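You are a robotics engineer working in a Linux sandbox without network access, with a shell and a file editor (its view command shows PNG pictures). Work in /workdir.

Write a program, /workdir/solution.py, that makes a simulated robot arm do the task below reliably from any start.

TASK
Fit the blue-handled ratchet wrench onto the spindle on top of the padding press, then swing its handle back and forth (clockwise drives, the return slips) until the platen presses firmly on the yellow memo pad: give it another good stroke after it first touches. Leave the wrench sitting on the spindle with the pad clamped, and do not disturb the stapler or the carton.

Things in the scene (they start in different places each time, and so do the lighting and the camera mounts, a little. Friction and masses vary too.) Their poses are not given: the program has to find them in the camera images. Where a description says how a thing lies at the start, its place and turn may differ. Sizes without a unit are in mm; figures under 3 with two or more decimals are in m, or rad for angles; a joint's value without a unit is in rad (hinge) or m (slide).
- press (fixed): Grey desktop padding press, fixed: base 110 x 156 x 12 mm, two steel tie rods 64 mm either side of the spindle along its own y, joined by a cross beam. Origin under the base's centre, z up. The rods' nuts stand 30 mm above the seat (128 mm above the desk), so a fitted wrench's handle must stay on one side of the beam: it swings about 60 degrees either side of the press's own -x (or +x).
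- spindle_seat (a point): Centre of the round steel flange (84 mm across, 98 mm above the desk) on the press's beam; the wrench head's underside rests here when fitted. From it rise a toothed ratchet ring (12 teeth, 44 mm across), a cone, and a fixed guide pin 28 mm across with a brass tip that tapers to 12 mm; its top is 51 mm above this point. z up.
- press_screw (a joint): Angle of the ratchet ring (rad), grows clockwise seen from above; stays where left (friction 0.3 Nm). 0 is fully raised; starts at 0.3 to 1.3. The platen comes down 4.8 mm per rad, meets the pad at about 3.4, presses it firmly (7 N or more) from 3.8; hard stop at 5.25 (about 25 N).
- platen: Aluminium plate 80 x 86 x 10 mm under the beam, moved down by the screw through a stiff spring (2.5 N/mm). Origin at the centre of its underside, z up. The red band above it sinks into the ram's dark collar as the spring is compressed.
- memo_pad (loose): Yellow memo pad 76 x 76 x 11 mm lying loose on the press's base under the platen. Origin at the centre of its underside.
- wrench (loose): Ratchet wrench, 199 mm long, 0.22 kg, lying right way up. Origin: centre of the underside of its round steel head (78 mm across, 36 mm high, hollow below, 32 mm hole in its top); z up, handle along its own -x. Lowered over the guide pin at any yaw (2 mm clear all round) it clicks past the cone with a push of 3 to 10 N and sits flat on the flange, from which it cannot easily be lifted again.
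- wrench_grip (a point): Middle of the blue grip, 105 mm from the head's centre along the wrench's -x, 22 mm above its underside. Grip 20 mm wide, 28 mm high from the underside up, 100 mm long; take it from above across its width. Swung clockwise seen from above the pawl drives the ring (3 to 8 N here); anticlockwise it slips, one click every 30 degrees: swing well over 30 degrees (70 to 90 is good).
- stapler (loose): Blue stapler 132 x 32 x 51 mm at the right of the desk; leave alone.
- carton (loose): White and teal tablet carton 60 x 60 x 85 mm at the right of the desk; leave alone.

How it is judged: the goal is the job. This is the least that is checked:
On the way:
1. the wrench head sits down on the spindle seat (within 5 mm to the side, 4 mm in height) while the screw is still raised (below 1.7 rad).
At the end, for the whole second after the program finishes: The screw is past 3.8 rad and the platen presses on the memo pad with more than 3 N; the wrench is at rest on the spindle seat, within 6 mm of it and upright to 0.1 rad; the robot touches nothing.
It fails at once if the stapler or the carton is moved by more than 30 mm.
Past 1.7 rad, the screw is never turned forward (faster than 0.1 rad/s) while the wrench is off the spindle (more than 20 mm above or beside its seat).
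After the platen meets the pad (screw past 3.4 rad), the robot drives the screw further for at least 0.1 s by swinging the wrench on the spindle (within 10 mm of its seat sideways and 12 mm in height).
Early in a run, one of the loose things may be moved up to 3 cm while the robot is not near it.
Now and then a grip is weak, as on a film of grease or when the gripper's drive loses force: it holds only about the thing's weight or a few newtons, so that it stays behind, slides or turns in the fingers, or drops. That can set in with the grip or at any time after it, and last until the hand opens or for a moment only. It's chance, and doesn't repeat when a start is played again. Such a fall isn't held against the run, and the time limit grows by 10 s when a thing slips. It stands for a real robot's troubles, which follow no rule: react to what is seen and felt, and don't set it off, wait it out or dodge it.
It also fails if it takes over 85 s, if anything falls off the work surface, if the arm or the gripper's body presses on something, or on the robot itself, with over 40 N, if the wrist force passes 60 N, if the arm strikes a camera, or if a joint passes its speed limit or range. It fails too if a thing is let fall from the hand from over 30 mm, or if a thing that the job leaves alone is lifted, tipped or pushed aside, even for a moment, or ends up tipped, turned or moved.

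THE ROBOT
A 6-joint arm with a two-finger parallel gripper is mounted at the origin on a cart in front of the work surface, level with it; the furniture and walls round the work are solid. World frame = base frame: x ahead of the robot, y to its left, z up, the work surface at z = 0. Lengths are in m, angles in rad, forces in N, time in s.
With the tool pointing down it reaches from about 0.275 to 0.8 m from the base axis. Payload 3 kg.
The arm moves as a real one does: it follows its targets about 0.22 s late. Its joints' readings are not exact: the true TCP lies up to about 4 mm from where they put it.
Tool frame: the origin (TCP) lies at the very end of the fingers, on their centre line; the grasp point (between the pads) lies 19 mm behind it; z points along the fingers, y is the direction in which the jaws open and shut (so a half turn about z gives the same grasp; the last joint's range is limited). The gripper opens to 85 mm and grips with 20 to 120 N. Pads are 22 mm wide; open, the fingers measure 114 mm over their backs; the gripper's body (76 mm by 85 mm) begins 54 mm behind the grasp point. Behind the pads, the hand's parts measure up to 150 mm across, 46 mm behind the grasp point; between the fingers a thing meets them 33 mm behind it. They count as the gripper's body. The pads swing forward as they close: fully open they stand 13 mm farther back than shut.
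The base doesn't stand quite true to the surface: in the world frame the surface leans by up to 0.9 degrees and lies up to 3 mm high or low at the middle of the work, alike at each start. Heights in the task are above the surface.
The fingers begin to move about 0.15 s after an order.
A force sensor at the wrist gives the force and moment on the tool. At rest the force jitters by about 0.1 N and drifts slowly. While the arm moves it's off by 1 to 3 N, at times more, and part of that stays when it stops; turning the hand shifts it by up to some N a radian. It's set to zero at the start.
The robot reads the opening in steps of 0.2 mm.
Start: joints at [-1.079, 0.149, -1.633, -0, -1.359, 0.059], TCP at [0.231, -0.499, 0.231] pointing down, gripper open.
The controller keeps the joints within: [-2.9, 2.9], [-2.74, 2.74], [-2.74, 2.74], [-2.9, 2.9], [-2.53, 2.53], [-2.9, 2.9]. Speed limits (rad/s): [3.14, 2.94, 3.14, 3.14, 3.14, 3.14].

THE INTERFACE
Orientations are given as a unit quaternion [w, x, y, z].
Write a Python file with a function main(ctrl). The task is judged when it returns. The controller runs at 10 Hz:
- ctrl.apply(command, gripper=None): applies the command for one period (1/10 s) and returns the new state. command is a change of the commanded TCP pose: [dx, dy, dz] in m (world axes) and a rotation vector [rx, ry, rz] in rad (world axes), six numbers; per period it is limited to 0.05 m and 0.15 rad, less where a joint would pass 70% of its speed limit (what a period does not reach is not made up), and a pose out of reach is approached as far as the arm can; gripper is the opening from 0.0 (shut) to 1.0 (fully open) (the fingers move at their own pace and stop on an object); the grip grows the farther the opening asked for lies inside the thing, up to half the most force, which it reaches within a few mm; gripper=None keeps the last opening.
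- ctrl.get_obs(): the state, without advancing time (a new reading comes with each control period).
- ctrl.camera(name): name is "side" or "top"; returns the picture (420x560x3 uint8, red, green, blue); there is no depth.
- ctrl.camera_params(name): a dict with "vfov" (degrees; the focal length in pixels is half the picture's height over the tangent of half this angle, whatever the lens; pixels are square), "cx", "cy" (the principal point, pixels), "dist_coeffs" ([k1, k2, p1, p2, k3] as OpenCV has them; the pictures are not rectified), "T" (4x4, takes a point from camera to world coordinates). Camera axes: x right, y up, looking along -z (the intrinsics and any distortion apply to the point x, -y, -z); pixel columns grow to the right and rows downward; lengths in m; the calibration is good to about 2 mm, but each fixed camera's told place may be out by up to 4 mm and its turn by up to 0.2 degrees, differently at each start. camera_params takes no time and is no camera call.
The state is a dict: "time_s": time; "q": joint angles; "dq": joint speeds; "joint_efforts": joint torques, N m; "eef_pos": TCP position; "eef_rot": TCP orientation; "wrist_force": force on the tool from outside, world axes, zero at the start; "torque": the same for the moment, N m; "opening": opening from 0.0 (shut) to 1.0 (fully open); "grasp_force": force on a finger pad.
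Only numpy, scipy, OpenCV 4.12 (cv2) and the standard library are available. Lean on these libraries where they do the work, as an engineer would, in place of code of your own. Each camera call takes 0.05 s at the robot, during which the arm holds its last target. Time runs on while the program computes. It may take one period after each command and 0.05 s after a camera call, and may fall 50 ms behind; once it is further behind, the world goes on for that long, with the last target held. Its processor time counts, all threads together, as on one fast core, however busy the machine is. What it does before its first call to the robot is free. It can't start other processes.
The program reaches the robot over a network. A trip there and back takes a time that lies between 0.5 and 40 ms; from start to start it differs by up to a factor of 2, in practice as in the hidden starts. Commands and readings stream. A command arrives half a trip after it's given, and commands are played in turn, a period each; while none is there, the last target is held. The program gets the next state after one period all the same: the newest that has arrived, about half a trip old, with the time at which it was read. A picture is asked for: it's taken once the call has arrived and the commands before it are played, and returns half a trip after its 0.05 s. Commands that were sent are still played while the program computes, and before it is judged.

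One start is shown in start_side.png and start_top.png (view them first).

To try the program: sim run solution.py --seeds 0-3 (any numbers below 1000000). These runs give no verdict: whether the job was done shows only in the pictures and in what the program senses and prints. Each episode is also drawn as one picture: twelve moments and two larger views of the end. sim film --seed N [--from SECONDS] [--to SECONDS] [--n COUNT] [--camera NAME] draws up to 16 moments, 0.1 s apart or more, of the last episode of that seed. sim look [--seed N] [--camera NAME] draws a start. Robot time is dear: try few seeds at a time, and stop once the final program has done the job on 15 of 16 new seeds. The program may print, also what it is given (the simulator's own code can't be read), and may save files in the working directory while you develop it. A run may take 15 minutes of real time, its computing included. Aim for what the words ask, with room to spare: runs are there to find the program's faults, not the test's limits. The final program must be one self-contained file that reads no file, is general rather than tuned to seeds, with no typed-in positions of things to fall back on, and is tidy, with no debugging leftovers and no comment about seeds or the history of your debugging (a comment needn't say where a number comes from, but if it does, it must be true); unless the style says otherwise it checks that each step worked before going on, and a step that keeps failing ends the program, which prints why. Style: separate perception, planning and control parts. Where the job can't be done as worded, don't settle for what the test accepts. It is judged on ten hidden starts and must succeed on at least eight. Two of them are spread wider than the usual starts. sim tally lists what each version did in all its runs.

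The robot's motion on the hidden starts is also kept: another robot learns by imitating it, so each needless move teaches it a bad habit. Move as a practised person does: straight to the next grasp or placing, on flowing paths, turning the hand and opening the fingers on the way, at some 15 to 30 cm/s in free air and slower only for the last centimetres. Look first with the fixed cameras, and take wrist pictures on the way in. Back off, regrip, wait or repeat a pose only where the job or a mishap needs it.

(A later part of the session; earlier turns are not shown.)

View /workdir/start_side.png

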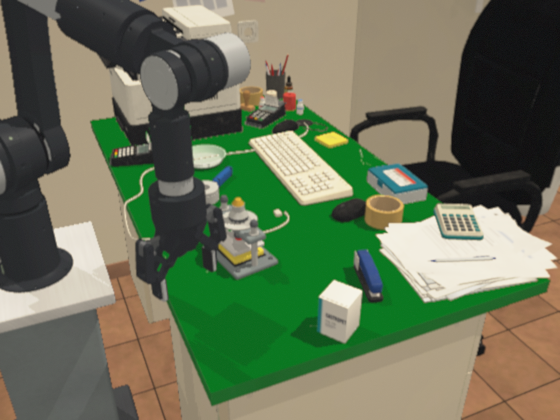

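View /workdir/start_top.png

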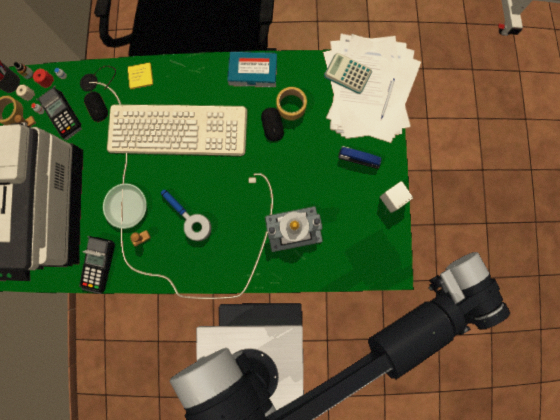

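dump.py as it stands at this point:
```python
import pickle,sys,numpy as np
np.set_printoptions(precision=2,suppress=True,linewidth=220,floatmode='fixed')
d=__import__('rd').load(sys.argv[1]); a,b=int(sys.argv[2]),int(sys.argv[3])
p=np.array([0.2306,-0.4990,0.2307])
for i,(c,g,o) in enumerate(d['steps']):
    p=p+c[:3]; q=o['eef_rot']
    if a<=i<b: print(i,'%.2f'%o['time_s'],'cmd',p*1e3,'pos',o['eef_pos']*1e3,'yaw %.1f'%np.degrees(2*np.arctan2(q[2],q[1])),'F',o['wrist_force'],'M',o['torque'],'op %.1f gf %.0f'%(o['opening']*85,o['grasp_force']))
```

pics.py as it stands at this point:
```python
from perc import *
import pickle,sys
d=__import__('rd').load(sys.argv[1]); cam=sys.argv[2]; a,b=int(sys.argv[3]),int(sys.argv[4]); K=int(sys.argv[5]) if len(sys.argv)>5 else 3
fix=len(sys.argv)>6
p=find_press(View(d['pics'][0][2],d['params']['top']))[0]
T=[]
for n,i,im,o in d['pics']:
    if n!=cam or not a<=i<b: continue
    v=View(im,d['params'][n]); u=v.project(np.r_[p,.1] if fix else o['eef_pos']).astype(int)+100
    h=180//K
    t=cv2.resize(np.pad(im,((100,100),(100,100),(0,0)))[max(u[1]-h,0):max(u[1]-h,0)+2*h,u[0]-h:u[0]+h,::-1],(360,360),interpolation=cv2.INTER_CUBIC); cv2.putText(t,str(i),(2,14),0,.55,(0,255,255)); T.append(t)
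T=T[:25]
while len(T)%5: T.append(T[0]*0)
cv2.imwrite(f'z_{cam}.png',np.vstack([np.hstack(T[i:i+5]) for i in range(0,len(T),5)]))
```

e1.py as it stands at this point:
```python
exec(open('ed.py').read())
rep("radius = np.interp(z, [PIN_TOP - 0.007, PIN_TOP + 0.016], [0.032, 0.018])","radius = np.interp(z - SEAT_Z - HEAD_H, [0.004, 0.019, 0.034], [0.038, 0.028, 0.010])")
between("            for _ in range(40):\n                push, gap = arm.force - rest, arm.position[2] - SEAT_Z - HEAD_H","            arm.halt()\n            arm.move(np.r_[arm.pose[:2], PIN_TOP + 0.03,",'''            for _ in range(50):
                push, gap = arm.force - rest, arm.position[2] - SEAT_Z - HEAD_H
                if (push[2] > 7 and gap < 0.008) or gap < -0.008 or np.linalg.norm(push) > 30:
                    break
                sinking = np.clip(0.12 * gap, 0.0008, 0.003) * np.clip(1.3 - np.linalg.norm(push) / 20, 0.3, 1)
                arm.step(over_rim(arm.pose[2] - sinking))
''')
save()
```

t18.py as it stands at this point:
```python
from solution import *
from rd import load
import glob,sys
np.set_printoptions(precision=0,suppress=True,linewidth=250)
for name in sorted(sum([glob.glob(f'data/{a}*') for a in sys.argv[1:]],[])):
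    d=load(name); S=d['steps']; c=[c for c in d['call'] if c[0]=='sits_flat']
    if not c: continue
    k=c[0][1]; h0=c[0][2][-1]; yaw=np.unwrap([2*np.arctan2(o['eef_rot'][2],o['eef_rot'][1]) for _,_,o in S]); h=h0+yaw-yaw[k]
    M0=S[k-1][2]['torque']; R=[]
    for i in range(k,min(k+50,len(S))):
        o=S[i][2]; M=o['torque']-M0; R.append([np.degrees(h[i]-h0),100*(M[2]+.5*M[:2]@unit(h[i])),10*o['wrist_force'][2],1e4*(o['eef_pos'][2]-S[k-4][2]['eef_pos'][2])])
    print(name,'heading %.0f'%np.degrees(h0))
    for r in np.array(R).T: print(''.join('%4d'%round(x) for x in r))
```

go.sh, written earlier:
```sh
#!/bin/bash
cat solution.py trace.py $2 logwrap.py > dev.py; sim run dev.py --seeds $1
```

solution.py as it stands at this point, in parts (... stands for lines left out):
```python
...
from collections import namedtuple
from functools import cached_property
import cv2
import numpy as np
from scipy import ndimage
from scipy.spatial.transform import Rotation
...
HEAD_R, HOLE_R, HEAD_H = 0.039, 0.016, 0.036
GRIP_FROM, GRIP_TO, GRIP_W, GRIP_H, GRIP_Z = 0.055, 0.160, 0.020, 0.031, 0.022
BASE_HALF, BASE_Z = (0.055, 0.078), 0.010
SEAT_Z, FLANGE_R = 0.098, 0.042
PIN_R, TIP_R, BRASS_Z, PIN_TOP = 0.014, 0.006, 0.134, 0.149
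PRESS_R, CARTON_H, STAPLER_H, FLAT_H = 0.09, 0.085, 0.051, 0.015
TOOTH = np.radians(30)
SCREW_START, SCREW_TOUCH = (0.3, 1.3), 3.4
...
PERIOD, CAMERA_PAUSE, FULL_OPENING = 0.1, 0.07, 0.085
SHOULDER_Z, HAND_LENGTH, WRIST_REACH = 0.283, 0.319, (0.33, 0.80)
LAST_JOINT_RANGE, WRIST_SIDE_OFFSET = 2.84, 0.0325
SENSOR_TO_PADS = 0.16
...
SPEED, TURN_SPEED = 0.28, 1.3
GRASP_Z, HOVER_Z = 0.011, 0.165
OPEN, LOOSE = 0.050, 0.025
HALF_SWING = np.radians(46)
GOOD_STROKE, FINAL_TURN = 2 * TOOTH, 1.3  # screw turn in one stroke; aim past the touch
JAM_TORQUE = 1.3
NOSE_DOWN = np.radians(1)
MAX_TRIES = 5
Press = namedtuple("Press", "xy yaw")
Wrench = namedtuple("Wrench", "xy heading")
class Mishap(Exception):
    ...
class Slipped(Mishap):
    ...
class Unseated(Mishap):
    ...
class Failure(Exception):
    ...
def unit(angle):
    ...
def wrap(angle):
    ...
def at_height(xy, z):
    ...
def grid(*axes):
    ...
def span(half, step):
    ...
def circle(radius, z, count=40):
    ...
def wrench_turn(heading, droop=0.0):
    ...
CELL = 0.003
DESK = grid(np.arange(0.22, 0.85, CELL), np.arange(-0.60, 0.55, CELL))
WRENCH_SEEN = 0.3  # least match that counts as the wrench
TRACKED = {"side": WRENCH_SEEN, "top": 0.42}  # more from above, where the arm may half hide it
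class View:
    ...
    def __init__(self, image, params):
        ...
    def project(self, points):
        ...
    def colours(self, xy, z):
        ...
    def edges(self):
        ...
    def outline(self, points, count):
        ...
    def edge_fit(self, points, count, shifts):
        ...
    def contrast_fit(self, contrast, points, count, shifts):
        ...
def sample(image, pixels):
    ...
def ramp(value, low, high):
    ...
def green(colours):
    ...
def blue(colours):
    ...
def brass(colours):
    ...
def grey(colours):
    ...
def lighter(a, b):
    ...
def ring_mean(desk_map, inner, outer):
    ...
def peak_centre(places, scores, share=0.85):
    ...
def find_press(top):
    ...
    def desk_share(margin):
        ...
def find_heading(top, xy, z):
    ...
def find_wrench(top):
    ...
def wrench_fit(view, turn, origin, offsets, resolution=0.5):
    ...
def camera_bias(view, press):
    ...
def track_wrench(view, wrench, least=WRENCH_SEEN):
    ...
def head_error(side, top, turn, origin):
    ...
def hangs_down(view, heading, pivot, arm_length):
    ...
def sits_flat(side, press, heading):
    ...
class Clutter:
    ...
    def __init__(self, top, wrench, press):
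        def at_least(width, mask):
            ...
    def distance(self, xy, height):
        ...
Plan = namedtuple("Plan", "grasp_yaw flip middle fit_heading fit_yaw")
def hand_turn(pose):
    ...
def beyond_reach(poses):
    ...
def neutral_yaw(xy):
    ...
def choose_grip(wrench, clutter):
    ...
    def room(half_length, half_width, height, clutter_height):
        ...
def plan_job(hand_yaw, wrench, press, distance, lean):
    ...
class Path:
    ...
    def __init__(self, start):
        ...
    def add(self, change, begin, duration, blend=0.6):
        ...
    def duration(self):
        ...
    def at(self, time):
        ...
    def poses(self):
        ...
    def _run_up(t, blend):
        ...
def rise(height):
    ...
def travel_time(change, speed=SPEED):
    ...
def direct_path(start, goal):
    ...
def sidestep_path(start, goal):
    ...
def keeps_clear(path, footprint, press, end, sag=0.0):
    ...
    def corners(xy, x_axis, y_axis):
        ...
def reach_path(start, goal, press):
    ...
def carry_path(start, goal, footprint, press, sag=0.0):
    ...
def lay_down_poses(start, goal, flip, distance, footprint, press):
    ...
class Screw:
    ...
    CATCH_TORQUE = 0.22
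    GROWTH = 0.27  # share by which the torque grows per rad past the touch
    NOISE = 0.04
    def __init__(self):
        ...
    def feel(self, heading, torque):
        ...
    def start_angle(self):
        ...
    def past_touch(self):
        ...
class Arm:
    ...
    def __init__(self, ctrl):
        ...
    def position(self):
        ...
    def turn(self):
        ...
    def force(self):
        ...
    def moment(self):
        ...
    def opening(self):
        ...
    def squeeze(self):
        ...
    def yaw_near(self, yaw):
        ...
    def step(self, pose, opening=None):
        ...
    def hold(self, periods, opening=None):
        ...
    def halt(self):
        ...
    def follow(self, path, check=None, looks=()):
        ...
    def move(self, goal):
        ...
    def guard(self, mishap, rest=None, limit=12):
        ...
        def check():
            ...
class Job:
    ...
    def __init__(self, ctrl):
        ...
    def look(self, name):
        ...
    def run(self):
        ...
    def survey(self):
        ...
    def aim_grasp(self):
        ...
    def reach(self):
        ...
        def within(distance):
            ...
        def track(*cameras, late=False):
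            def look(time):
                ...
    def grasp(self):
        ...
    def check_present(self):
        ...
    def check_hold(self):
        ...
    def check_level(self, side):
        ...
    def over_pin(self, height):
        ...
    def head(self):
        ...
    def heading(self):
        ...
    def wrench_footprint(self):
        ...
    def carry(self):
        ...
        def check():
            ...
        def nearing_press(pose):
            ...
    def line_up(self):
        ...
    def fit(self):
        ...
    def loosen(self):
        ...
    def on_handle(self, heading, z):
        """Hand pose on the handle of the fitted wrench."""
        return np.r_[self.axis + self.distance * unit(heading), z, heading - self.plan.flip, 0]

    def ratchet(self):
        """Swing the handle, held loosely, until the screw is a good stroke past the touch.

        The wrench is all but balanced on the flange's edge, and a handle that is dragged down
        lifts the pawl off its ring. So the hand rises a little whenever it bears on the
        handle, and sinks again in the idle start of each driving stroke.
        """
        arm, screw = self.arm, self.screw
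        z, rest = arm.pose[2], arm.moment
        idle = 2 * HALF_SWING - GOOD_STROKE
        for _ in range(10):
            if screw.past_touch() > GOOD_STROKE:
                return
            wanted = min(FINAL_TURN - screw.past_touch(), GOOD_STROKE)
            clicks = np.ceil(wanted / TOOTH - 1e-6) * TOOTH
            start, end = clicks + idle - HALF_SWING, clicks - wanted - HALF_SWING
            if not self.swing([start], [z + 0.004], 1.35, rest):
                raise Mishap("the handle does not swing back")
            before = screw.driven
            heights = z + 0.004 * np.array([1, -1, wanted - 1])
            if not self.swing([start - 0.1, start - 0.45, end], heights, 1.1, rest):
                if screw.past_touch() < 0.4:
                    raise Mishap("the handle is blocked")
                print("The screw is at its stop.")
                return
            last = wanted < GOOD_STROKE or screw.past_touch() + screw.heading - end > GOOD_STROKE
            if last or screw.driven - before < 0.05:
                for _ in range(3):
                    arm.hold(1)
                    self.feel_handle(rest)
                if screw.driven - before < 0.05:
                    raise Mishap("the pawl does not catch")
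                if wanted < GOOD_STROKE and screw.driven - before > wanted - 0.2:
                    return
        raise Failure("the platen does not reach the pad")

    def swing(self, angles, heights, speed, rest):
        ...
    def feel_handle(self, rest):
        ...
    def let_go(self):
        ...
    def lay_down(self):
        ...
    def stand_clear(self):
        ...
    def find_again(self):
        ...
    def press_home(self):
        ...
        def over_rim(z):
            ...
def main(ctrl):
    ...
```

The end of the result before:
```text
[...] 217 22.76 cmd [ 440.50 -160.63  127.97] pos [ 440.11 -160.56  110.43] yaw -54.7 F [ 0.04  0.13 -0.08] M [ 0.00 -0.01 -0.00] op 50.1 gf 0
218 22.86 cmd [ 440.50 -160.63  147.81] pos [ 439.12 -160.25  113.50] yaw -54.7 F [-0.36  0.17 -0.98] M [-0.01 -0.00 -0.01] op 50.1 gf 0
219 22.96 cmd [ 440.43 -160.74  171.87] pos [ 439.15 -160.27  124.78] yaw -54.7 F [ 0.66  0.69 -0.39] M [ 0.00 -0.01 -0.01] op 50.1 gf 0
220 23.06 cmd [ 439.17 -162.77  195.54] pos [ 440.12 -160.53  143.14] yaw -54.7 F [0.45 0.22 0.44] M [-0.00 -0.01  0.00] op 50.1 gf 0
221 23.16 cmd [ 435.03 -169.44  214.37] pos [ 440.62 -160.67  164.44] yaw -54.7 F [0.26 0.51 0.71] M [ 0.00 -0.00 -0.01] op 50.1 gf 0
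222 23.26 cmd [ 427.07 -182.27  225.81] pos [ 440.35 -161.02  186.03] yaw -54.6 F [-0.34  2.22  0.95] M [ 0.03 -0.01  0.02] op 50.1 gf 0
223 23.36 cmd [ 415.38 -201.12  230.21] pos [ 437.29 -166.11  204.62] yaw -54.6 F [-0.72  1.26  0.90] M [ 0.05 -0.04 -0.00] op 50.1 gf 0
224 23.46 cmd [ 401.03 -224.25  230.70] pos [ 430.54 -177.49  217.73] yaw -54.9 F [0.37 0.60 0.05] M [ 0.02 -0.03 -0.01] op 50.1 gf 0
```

```bash
cd /workdir && python dump.py r27899 40 100 | cut -c1-150; python dump.py r27899 120 160 | cut -c1-150; python pics.py r27899 side 50 110 4; cp z_side.png z0.png; python pics.py r27733 side 50 110 4; python -c "
import cv2,numpy as np
cv2.imwrite('z.png',np.vstack([cv2.imread('z0.png')[:360],cv2.imread('z_side.png')[:360]]))"
```

View /workdir/z.png

```text
40 4.53 cmd [537.09 216.57  13.94] pos [537.38 216.38  12.53] yaw -32.4 F [0.06 0.06 0.11] M [ 0.01 -0.02 -0.01] op 47.6 gf 0
41 4.63 cmd [537.09 216.57  13.94] pos [537.39 216.38  12.47] yaw -32.4 F [-0.01 -0.21  0.33] M [ 0.02 -0.02 -0.00] op 33.0 gf 0
42 4.73 cmd [537.09 216.57  13.94] pos [537.46 216.44  12.70] yaw -32.4 F [-8.59 -3.42 17.58] M [-0.18  1.05  0.32] op 18.7 gf 56
43 4.83 cmd [537.09 216.57  14.55] pos [537.60 216.50  12.69] yaw -32.4 F [ 2.11  1.06 17.62] M [ 0.36 -0.44 -0.09] op 18.5 gf 63
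44 4.93 cmd [537.09 216.57  18.62] pos [537.61 216.52  12.70] yaw -32.4 F [ 2.13  0.85 17.51] M [ 0.35 -0.44 -0.10] op 18.5 gf 63
45 5.03 cmd [537.09 216.57  28.68] pos [537.60 216.51  12.69] yaw -32.4 F [ 2.60  0.99 14.91] M [ 0.32 -0.53 -0.10] op 18.5 gf 63
46 5.13 cmd [537.09 216.57  45.67] pos [535.79 215.69  14.28] yaw -32.4 F [ 0.56 -0.61 -3.74] M [ 0.06  0.08 -0.00] op 18.5 gf 61
47 5.23 cmd [537.09 216.57  68.64] pos [533.13 214.42  22.42] yaw -32.4 F [ 0.95 -0.00 -3.60] M [ 0.06  0.08 -0.01] op 18.5 gf 61
48 5.33 cmd [536.93 215.94  95.08] pos [532.58 214.19  38.46] yaw -32.4 F [ 0.39  0.79 -4.81] M [ 0.04  0.11 -0.02] op 18.5 gf 61
49 5.43 cmd [535.81 211.71 121.69] pos [534.19 214.94  60.47] yaw -32.4 F [-0.97  0.45 -2.97] M [0.06 0.04 0.01] op 18.5 gf 61
50 5.53 cmd [533.04 201.27 145.17] pos [534.11 214.91  84.50] yaw -32.4 F [ 1.50 -0.76 -2.40] M [0.07 0.04 0.00] op 18.5 gf 61
51 5.63 cmd [528.36 183.64 162.86] pos [532.29 213.39 109.22] yaw -32.5 F [ 1.33 -0.18 -1.45] M [ 0.13  0.06 -0.00] op 18.5 gf 61
52 5.73 cmd [522.03 159.79 173.64] pos [529.89 205.42 132.25] yaw -32.9 F [-0.28  0.26 -3.22] M [ 0.13  0.13 -0.02] op 18.5 gf 61
53 5.83 cmd [514.76 132.35 178.24] pos [529.50 191.55 154.29] yaw -33.8 F [ 1.61  2.20 -0.84] M [ 0.11 -0.06 -0.01] op 18.5 gf 57
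54 5.93 cmd [507.31 104.27 179.06] pos [525.49 170.67 168.54] yaw -35.0 F [ 0.81  0.50 -1.67] M [ 0.06 -0.02  0.01] op 18.2 gf 66
55 6.03 cmd [499.86  76.20 179.06] pos [518.99 145.17 175.71] yaw -36.4 F [ 0.12  0.33 -0.94] M [ 0.08  0.05 -0.01] op 18.2 gf 66
56 6.13 cmd [492.42  48.13 179.06] pos [512.18 117.80 179.12] yaw -38.0 F [ 0.19 -0.87 -2.33] M [ 0.07  0.07 -0.00] op 18.2 gf 66
57 6.23 cmd [484.97  20.05 179.06] pos [505.19  89.73 180.58] yaw -39.6 F [-0.77 -1.20 -1.53] M [ 0.05  0.07 -0.01] op 18.2 gf 66
58 6.33 cmd [472.66 -26.34 179.06] pos [498.06  61.55 181.17] yaw -41.2 F [ 0.85 -0.24 -1.79] M [0.13 0.03 0.02] op 18.2 gf 66
59 6.52 cmd [464.86 -55.75 179.06] pos [483.56   4.15 181.53] yaw -44.7 F [ 0.74 -2.58 -2.88] M [-0.05  0.09 -0.00] op 18.2 gf 66
60 6.62 cmd [457.42 -83.80 179.06] pos [477.42 -19.64 181.78] yaw -46.0 F [ 0.45 -0.69 -3.22] M [0.09 0.03 0.00] op 18.2 gf 66
61 6.72 cmd [ 450.34 -110.52  179.06] pos [471.00 -44.49 181.69] yaw -47.5 F [ 0.30  0.18 -4.37] M [0.08 0.06 0.02] op 18.2 gf 66
62 6.82 cmd [ 444.45 -132.72  179.06] pos [464.21 -71.11 181.69] yaw -49.1 F [-1.31  0.03 -3.26] M [ 0.05  0.04 -0.01] op 18.2 gf 66
63 6.92 cmd [ 440.34 -148.21  179.06] pos [457.60 -96.87 181.75] yaw -50.6 F [-0.69 -1.90 -3.97] M [ 0.03  0.05 -0.00] op 18.2 gf 66
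64 7.02 cmd [ 438.11 -156.61  179.06] pos [ 451.65 -119.23  181.77] yaw -52.0 F [ 0.54 -1.21 -3.51] M [-0.00  0.06 -0.00] op 18.2 gf 66
65 7.12 cmd [ 437.37 -159.42  179.06] pos [ 446.53 -136.19  181.75] yaw -53.0 F [-0.47 -0.75 -2.76] M [-0.01  0.06 -0.01] op 18.2 gf 66
66 7.22 cmd [ 437.31 -159.64  179.06] pos [ 442.72 -147.22  181.68] yaw -53.7 F [-0.05 -1.05 -1.98] M [-0.01  0.06  0.00] op 18.2 gf 66
67 7.32 cmd [ 437.31 -159.64  179.06] pos [ 440.22 -153.74  181.62] yaw -54.2 F [ 0.22 -0.45 -2.94] M [ 0.02  0.06 -0.02] op 18.2 gf 66
68 7.42 cmd [ 437.31 -159.64  179.06] pos [ 438.91 -157.10  181.59] yaw -54.5 F [-0.27 -0.13 -2.50] M [ 0.05  0.05 -0.00] op 18.2 gf 66
69 7.72 cmd [ 437.56 -159.71  178.59] pos [ 437.65 -159.64  180.64] yaw -54.7 F [ 0.06 -0.04 -2.86] M [ 0.06  0.03 -0.01] op 18.2 gf 66
70 7.82 cmd [ 438.67 -160.02  175.65] pos [ 437.42 -159.78  179.88] yaw -54.7 F [ 0.24 -0.12 -2.58] M [ 0.06  0.02 -0.00] op 18.2 gf 66
71 7.92 cmd [ 439.79 -160.32  169.19] pos [ 437.14 -159.80  178.77] yaw -54.7 F [ 0.33  0.45 -2.75] M [ 0.07  0.02 -0.01] op 18.2 gf 66
72 8.02 cmd [ 440.04 -160.39  160.26] pos [ 437.17 -159.80  176.42] yaw -54.7 F [-0.08 -0.52 -2.56] M [ 0.09  0.09 -0.01] op 18.2 gf 66
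73 8.12 cmd [ 440.04 -160.39  150.86] pos [ 440.00 -160.66  171.74] yaw -54.7 F [ 0.75 -0.13 -1.41] M [ 0.05 -0.01  0.02] op 18.2 gf 66
74 8.22 cmd [ 440.04 -160.39  141.92] pos [ 440.25 -160.75  163.42] yaw -54.7 F [-0.17 -0.99 -2.76] M [ 0.05  0.04 -0.01] op 18.2 gf 66
75 8.32 cmd [ 440.04 -160.39  135.47] pos [ 440.25 -160.84  154.33] yaw -54.7 F [ 0.87 -0.80 -2.62] M [-0.18 -0.12 -0.02] op 18.2 gf 66
76 8.42 cmd [ 440.04 -160.39  132.47] pos [ 440.03 -160.81  145.85] yaw -54.7 F [ 0.95 -0.55 -1.92] M [-0.15 -0.11 -0.02] op 18.2 gf 66
77 8.52 cmd [ 440.04 -160.39  129.47] pos [ 440.60 -161.05  139.88] yaw -54.7 F [ 1.11 -1.87  5.08] M [-0.92 -0.53 -0.05] op 18.2 gf 67
78 8.62 cmd [ 440.06 -160.42  128.43] pos [ 441.12 -161.20  135.96] yaw -54.7 F [ 2.06 -2.27  3.70] M [-0.76 -0.58  0.01] op 18.2 gf 67
79 8.72 cmd [ 440.19 -160.55  127.25] pos [ 440.38 -160.98  132.29] yaw -54.7 F [ 1.56 -1.64  0.07] M [-0.43 -0.33  0.02] op 18.2 gf 66
80 8.82 cmd [ 440.23 -160.59  124.74] pos [ 439.39 -160.69  129.46] yaw -54.7 F [ 0.19 -1.48 -2.78] M [-0.32 -0.07 -0.07] op 18.2 gf 66
81 8.92 cmd [ 440.23 -160.59  121.74] pos [ 439.78 -160.78  127.73] yaw -54.7 F [ 0.34 -2.10 -2.23] M [-0.34 -0.14 -0.04] op 18.2 gf 66
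82 9.02 cmd [ 440.24 -160.60  118.74] pos [ 440.40 -160.61  125.84] yaw -54.7 F [-0.17 -1.08  2.10] M [-0.49 -0.22 -0.05] op 18.2 gf 66
83 9.12 cmd [ 440.24 -160.60  116.63] pos [ 440.85 -160.73  123.73] yaw -54.7 F [-1.80  1.73  8.08] M [-0.45 -0.20 -0.07] op 18.2 gf 67
84 9.22 cmd [ 440.24 -160.60  116.42] pos [ 440.77 -160.70  121.30] yaw -54.7 F [-1.99  3.09  7.70] M [-0.20 -0.19  0.01] op 18.2 gf 67
85 9.32 cmd [ 440.16 -160.46  116.41] pos [ 440.67 -160.67  119.26] yaw -54.7 F [-2.31  2.78  6.74] M [-0.16 -0.17 -0.00] op 18.2 gf 67
86 9.42 cmd [ 440.07 -160.34  116.25] pos [ 440.65 -160.65  118.28] yaw -54.7 F [-1.80  2.57  5.69] M [-0.15 -0.19 -0.03] op 18.2 gf 67
87 9.52 cmd [ 440.03 -160.27  115.93] pos [ 440.62 -160.67  117.82] yaw -54.7 F [-2.14  2.46  7.36] M [-0.28 -0.22 -0.02] op 18.2 gf 67
88 9.62 cmd [ 439.97 -160.20  115.83] pos [ 440.61 -160.68  117.59] yaw -54.7 F [-1.82  2.25  7.74] M [-0.34 -0.25 -0.02] op 18.2 gf 67
89 9.72 cmd [ 439.95 -160.17  115.74] pos [ 440.59 -160.69  117.41] yaw -54.7 F [-2.06  2.50  8.15] M [-0.39 -0.25 -0.03] op 18.2 gf 67
90 9.82 cmd [ 439.90 -160.09  115.74] pos [ 440.65 -160.69  117.34] yaw -54.7 F [-2.23  2.60  8.27] M [-0.40 -0.27 -0.03] op 18.2 gf 67
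91 9.92 cmd [ 439.83 -160.00  115.76] pos [ 440.63 -160.68  117.23] yaw -54.7 F [-1.94  2.24  8.64] M [-0.44 -0.30 -0.03] op 18.2 gf 67
92 10.02 cmd [ 439.80 -159.96  115.78] pos [ 440.65 -160.69  117.19] yaw -54.7 F [-1.98  1.94  8.82] M [-0.48 -0.33 -0.02] op 18.2 gf 67
93 10.12 cmd [ 439.79 -159.95  115.79] pos [ 440.55 -160.69  117.05] yaw -54.7 F [-0.48  0.58  5.22] M [-0.42 -0.40  0.02] op 18.2 gf 67
94 10.22 cmd [ 439.79 -159.95  115.24] pos [ 440.52 -160.68  116.89] yaw -54.7 F [-0.21  0.67  5.87] M [-0.51 -0.46  0.03] op 18.2 gf 67
95 10.32 cmd [ 439.79 -159.95  117.83] pos [ 440.53 -160.68  116.86] yaw -54.7 F [-0.52  0.83  6.14] M [-0.49 -0.44  0.02] op 18.2 gf 67
96 10.42 cmd [ 439.79 -159.95  117.83] pos [ 440.41 -160.60  116.73] yaw -54.7 F [-0.21  0.32 -0.33] M [-0.00  0.03 -0.01] op 20.8 gf 0
97 10.52 cmd [ 440.50 -160.63  117.83] pos [ 440.41 -160.65  116.75] yaw -54.7 F [-0.22 -0.44  0.05] M [-0.02 -0.01 -0.01] op 24.9 gf 0
98 10.62 cmd [ 440.50 -160.63  117.83] pos [ 439.35 -160.30  115.84] yaw -54.8 F [ 0.24 -0.08  0.23] M [-0.01 -0.02  0.00] op 24.9 gf 0
99 10.79 cmd [ 440.50 -160.63  118.70] pos [ 438.17 -161.67  115.11] yaw -55.1 F [ 0.11 -0.13  0.14] M [-0.02  0.00 -0.01] op 24.9 gf 0
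120 12.97 cmd [ 491.16 -232.35  174.94] pos [ 490.48 -232.03  182.98] yaw -55.0 F [0.32 0.45 0.09] M [ 0.00 -0.02  0.01] op 0.0 gf 0
121 13.07 cmd [ 491.16 -232.35  171.94] pos [ 491.76 -232.71  181.50] yaw -55.0 F [-0.02 -0.07  0.47] M [ 0.01 -0.01  0.01] op 0.0 gf 0
122 13.18 cmd [ 491.16 -232.35  168.94] pos [ 493.48 -233.46  179.64] yaw -55.1 F [-0.19 -0.60  0.39] M [-0.02 -0.02 -0.02] op 0.0 gf 0
123 13.28 cmd [ 492.54 -234.32  165.94] pos [ 492.78 -233.20  175.66] yaw -55.1 F [-0.70  0.68  0.58] M [-0.01 -0.01 -0.00] op 0.0 gf 0
124 13.38 cmd [ 494.60 -237.27  162.94] pos [ 492.28 -233.35  171.58] yaw -55.0 F [ 0.22  0.47 -0.47] M [ 0.01 -0.01 -0.01] op 0.0 gf 0
125 13.47 cmd [ 496.66 -240.22  159.94] pos [ 492.71 -234.60  167.79] yaw -55.0 F [0.05 0.27 0.34] M [-0.00 -0.03  0.00] op 0.0 gf 0
126 13.57 cmd [ 498.72 -243.17  156.94] pos [ 492.92 -236.71  163.02] yaw -55.0 F [ 3.07 -4.38  6.02] M [-0.84 -0.67 -0.01] op -0.0 gf 3
127 13.68 cmd [ 500.60 -245.86  154.20] pos [ 494.07 -239.63  159.34] yaw -55.0 F [ 1.95 -1.93  3.19] M [-0.38 -0.38 -0.00] op -0.0 gf 2
128 13.78 cmd [ 502.14 -248.05  151.20] pos [ 495.74 -242.15  156.61] yaw -55.0 F [ 0.71 -0.24  0.49] M [ 0.01 -0.02 -0.00] op 0.0 gf 0
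129 13.88 cmd [ 503.17 -249.54  148.49] pos [ 498.14 -244.89  154.03] yaw -55.0 F [-0.15  0.62  0.43] M [0.01 0.00 0.00] op 0.0 gf 0
130 13.97 cmd [ 504.09 -250.85  146.09] pos [ 500.39 -247.38  151.75] yaw -55.0 F [0.07 0.47 0.41] M [ 0.02 -0.00  0.01] op 0.0 gf 0
131 14.07 cmd [ 504.90 -252.01  143.96] pos [ 502.02 -249.33  149.52] yaw -55.0 F [-0.32 -0.54  0.25] M [ 0.02  0.00 -0.02] op 0.0 gf 0
132 14.18 cmd [ 505.61 -253.03  142.09] pos [ 503.14 -250.75  147.35] yaw -55.0 F [-0.78  1.12  1.65] M [ 0.19  0.09 -0.00] op 0.0 gf 1
133 14.28 cmd [ 506.23 -253.91  140.49] pos [ 504.23 -252.09  145.31] yaw -55.0 F [-0.50  0.87  1.07] M [ 0.15  0.09 -0.01] op 0.0 gf 0
134 14.38 cmd [ 506.74 -254.65  139.13] pos [ 505.08 -253.26  143.45] yaw -55.0 F [-0.48  0.85  1.02] M [ 0.15  0.08 -0.01] op 0.0 gf 0
135 14.47 cmd [ 507.18 -255.27  138.00] pos [ 505.78 -254.26  141.78] yaw -55.0 F [-0.38  0.80  0.94] M [0.14 0.09 0.01] op 0.0 gf 0
136 14.57 cmd [ 507.20 -255.30  137.07] pos [ 506.37 -255.07  140.33] yaw -55.0 F [-0.40  1.12  0.64] M [0.14 0.09 0.01] op 0.0 gf 0
137 14.68 cmd [ 507.20 -255.30  136.27] pos [ 506.77 -255.65  139.13] yaw -55.0 F [-0.30  0.53  1.11] M [0.14 0.09 0.01] op 0.0 gf 0
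138 14.78 cmd [ 507.20 -255.30  135.47] pos [ 507.03 -255.94  138.20] yaw -55.0 F [-0.35  0.73  1.01] M [ 0.13  0.11 -0.00] op 0.0 gf 0
139 14.88 cmd [ 507.20 -255.30  134.67] pos [ 507.48 -255.80  137.49] yaw -55.0 F [-0.44  0.59  1.05] M [ 0.07  0.09 -0.00] op 0.0 gf 0
140 14.97 cmd [ 507.20 -255.30  133.87] pos [ 507.81 -255.83  136.95] yaw -55.1 F [-0.55  0.72  1.06] M [ 0.15  0.11 -0.00] op 0.0 gf 0
141 15.07 cmd [ 507.20 -255.30  133.07] pos [ 508.21 -256.02  136.45] yaw -55.1 F [-0.30  0.52  0.88] M [ 0.11  0.07 -0.02] op 0.0 gf 0
142 15.18 cmd [ 507.20 -255.30  132.27] pos [ 508.49 -256.12  135.97] yaw -55.1 F [-0.88  0.82  1.32] M [ 0.18  0.09 -0.00] op 0.0 gf 1
143 15.28 cmd [ 507.20 -255.30  131.47] pos [ 508.79 -256.27  135.51] yaw -55.1 F [-1.32  1.40  3.07] M [0.32 0.25 0.02] op 0.0 gf 2
144 15.38 cmd [ 507.20 -255.30  130.67] pos [ 508.81 -256.28  135.37] yaw -55.1 F [-2.21  2.09 10.42] M [0.47 0.44 0.00] op -0.0 gf 5
145 15.47 cmd [ 508.80 -256.22  135.31] pos [ 508.90 -256.30  135.28] yaw -55.1 F [-4.62  3.29 15.58] M [ 0.76  0.93 -0.00] op -0.0 gf 8
146 15.57 cmd [ 508.80 -256.22  136.09] pos [ 508.89 -256.32  135.23] yaw -55.0 F [-4.73  3.44 17.97] M [0.76 0.92 0.00] op -0.0 gf 9
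147 15.68 cmd [ 508.80 -256.22  140.88] pos [ 508.88 -256.31  135.24] yaw -55.1 F [-4.71  3.61 17.94] M [0.76 0.92 0.01] op -0.0 gf 9
148 15.78 cmd [ 508.80 -256.22  150.70] pos [ 508.92 -256.29  135.56] yaw -55.1 F [-0.88  1.42  1.37] M [0.23 0.13 0.01] op -0.0 gf 1
149 15.88 cmd [ 508.80 -256.22  162.86] pos [ 508.67 -256.21  137.63] yaw -55.1 F [ 0.11 -0.41 -0.46] M [ 0.00 -0.03 -0.00] op 0.0 gf 0
150 15.97 cmd [ 508.80 -256.22  172.93] pos [ 507.75 -255.82  144.08] yaw -55.0 F [0.04 0.06 0.73] M [ 0.00 -0.00 -0.00] op 0.0 gf 0
151 16.07 cmd [ 508.80 -256.22  178.01] pos [ 508.53 -256.17  155.97] yaw -55.0 F [ 0.21 -0.24  0.62] M [-0.01 -0.00 -0.01] op 0.0 gf 0
152 16.18 cmd [ 508.80 -256.22  178.94] pos [ 509.31 -256.48  167.46] yaw -55.0 F [-0.29  0.22  0.16] M [-0.00 -0.01 -0.02] op 0.0 gf 0
153 16.27 cmd [ 508.80 -256.22  178.94] pos [ 509.47 -256.56  174.48] yaw -55.0 F [0.37 0.36 0.93] M [-0.02 -0.01 -0.01] op 0.0 gf 0
154 16.38 cmd [ 508.37 -255.61  179.24] pos [ 509.24 -256.46  177.38] yaw -55.0 F [-0.30 -0.22 -0.05] M [-0.01 -0.00 -0.02] op 0.0 gf 0
155 16.48 cmd [ 505.51 -251.57  181.17] pos [ 508.81 -256.27  178.39] yaw -55.0 F [-0.13  0.00 -0.12] M [-0.00 -0.01 -0.02] op 2.3 gf 0
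156 16.57 cmd [ 498.72 -242.00  185.36] pos [ 508.65 -256.22  180.60] yaw -55.0 F [ 0.19  0.28 -1.17] M [ 0.01  0.00 -0.00] op 17.1 gf 0
157 16.68 cmd [ 488.01 -226.89  189.86] pos [ 506.72 -255.30  185.07] yaw -55.3 F [ 0.69 -0.99 -0.52] M [-0.07 -0.02 -0.01] op 31.9 gf 0
158 16.77 cmd [ 474.88 -208.36  191.93] pos [ 499.06 -247.22  187.35] yaw -55.5 F [-0.25 -0.17 -0.88] M [-0.04 -0.02  0.00] op 46.6 gf 0
159 16.88 cmd [ 461.73 -189.81  189.30] pos [ 489.39 -233.47  190.19] yaw -55.5 F [ 0.15 -0.26 -0.46] M [-0.02 -0.01 -0.01] op 50.1 gf 0
```

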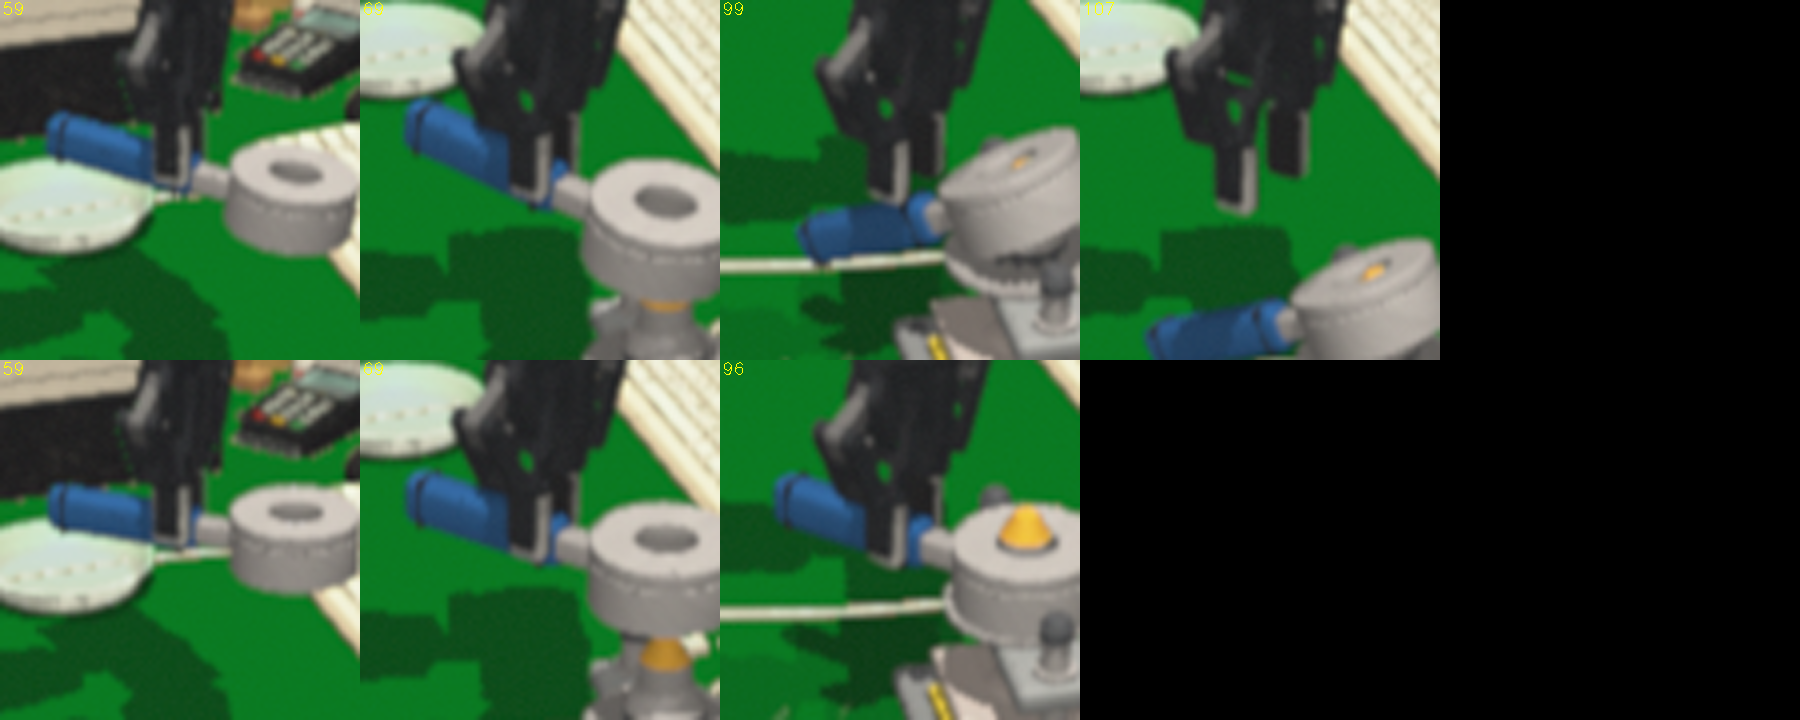

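```bash
cd /workdir && cat > e1.py <<'E'
exec(open('ed.py').read())
rep("""        The wrench is all but balanced on the flange's edge, and a handle that is dragged down
        lifts the pawl off its ring. So the hand rises a little whenever it bears on the
        handle, and sinks again in the idle start of each driving stroke.
""","""        A handle that is dragged down while the pawl rides on a tooth's tip tips the wrench off
        its seat. So the hand keeps rising a little, and sinks back only in that part of each
        driving stroke in which the pawl is sure to lie deep between the teeth.
""")
rep("""            heights = z + 0.004 * np.array([1, -1, wanted - 1])
            if not self.swing([start - 0.1, start - 0.45, end], heights, 1.1, rest):
""","""            heights = z + np.array([0.0055, -0.004, -0.004 + 0.004 * wanted])
            if not self.swing([start - 0.38, start - 0.72, end], heights, 1.1, rest):
""")
save()
E
python e1.py; ./go.sh 1007 hardstop.py | cut -c1-170; python t18.py $(ls -t data | head -1)
```

```text
seed 1007: ran (31.35 s, 0.07 s of it while the program computed)
  peaks (forces smoothed over 0.04 s; joint_speed as a share of its limit): {'wrist_N': 22.29, 'joint_speed': 0.5}
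  printed:
    log /workdir/data/r27957_26158.pkl
    [0 0.1s] find_press Press(xy=array([ 0.4834, -0.2248]), yaw=np.float64(-0.15229616926331085))
    [0 0.1s] find_wrench (Wrench(xy=array([0.5902, 0.1849]), heading=np.float64(2.5760971243425645)), [0.78])
    [0 0.2s] plan_job (array([-0.5655,  3.1416,  2.9893,  2.1864, -0.9551]), np.float64(0.08))
    [22 2.5s] track_wrench ('top', array([ 0.0144, -0.0112]), [0.76])
    [28 3.2s] track_wrench ('side', array([0., 0.]), [0.62])
    [32 3.6s] track_wrench ('side', array([0., 0.]), [0.62])
    [59 6.4s] hangs_down (False, [0.49])
    [69 7.6s] head_error ((array([-0.0014,  0.0002,  0.0015]), np.float32(0.46995348)), [0.47, 0.38])
    [96 10.4s] sits_flat (np.True_, [0.5, 0.24, 0.07, 0.13])
    [96 10.4s] seat gap -0.0067 off [-0.0019  0.0002] grasp [ 0.5371  0.2166  0.011  -0.5655  0.    ]
    [237 24.5s] start 0.63 driven 3.75
    [237 24.5s]    0.73 [0.64 0.63 0.63 0.58 0.62 0.58 0.56 0.56]
    [237 24.5s]    1.78 [0.64 0.65 0.67 0.65 0.66 0.65 0.6  0.6  0.59 0.59 0.56]
    [237 24.5s]    2.83 [0.62 0.65 0.65 0.66 0.65 0.64 0.62 0.67 0.63 0.63 0.6 ]
    [237 24.5s]    3.74 [0.66 0.72 0.74 0.75 0.77 0.75 0.74 0.65 0.7  0.7 ]
    [281 28.9s] TRUTH start 0.82 est 0.63 final 4.57 [[4.3129 4.3579 4.4029 4.4478 4.4927 4.5382]
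     [0.8592 0.8376 0.846  0.8528 1.0277 1.4857]]
    [292 30.0s] sits_flat (np.True_, [0.51, 0.36, 0.19, 0.14])
    [292 30.0s] Done: the screw is about 1.6 rad past the platen's first touch.
seed 1007 drawn, picture: /workdir/pics/film_49_1007.png
1 run
data/r27957_26158.pkl heading 125
   0   0   1   4   9  15  22  29  37  45  52  60  68  75  82  87  90  91  91  89  86  80  75  69  63  56  50  44  37  31  25  19  13   7   4   2   1   1   4   9  15  22  29  37  44  52  60  67  75  82
   4   3   3  -1  -2  -3  -5 -20  -1  -2  -6  -6  -1  -3  -5 -14  -7  -1  -2  -4  -2   2  -3   4   3   4   5  33  66  65  65  60  64  60  58  58  55  46  23   4   4  -2  -2  -7  -7  -1  -2  -7 -15  -3
  -2   2 -10   2  -6  -3 -15  -5   7  -4 -11  10   1 -21 -13  -6   5   3   0  -4  -2  -2  -4  -6 -11   6  12  12  12   5   5   4  -6  -5 -17 -13 -12  -4  -6  -9  15 -14   1   6  -6   2  -8 -10  -4   0
 -17   0   9  12  13  16  20  24  24  26  36  42  47  52  54  55  54  56  58  59  57  56  56  47  26   3 -12 -15 -14 -11 -11 -10  -2   4   5   6   7   7   7  15  22  25  29  30  31  41  48  51  54  57
```

```bash
cd /workdir && awk 'length>120{print FILENAME": "FNR": "length}' solution.py; grep -n -i "seed\|debug\|TODO" solution.py; md5sum solution.py; sim run solution.py --seeds 2000-2007 | grep -v drawn
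```

```text
08c53e2789e10b122889cc5357466e9a  solution.py
seed 2000: ran (25.96 s, 0.08 s of it while the program computed)
  peaks (forces smoothed over 0.04 s; joint_speed as a share of its limit): {'wrist_N': 18.13, 'joint_speed': 0.49}
  printed:
    Done: the screw is about 1.2 rad past the platen's first touch.
seed 2001: ran (25.69 s, 0.09 s of it while the program computed)
  peaks (forces smoothed over 0.04 s; joint_speed as a share of its limit): {'wrist_N': 17.01, 'joint_speed': 0.39}
  printed:
    Done: the screw is about 1.3 rad past the platen's first touch.
seed 2002: ran (24.48 s, 0.08 s of it while the program computed)
  peaks (forces smoothed over 0.04 s; joint_speed as a share of its limit): {'wrist_N': 17.68, 'joint_speed': 0.38}
  printed:
    Done: the screw is about 1.2 rad past the platen's first touch.
seed 2003: ran (29.74 s, 0.13 s of it while the program computed)
  peaks (forces smoothed over 0.04 s; joint_speed as a share of its limit): {'wrist_N': 19.51, 'joint_speed': 0.46}
  printed:
    Done: the screw is about 1.2 rad past the platen's first touch.
seed 2004: ran (26.32 s, 0.07 s of it while the program computed)
  peaks (forces smoothed over 0.04 s; joint_speed as a share of its limit): {'wrist_N': 17.85, 'joint_speed': 0.47}
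  printed:
    Done: the screw is about 1.1 rad past the platen's first touch.
seed 2005: ran (25.22 s, 0.07 s of it while the program computed)
  peaks (forces smoothed over 0.04 s; joint_speed as a share of its limit): {'wrist_N': 16.89, 'joint_speed': 0.48}
  printed:
    Done: the screw is about 1.2 rad past the platen's first touch.
seed 2006: ran (32.06 s, 0.06 s of it while the program computed)
  peaks (forces smoothed over 0.04 s; joint_speed as a share of its limit): {'wrist_N': 19.99, 'joint_speed': 0.38}
  printed:
    Mishap: the wrench has not clicked home.
    Done: the screw is about 1.2 rad past the platen's first touch.
seed 2007: ran (24.17 s, 0.07 s of it while the program computed)
  peaks (forces smoothed over 0.04 s; joint_speed as a share of its limit): {'wrist_N': 16.58, 'joint_speed': 0.37}
  printed:
    Done: the screw is about 1.3 rad past the platen's first touch.
8 run
```

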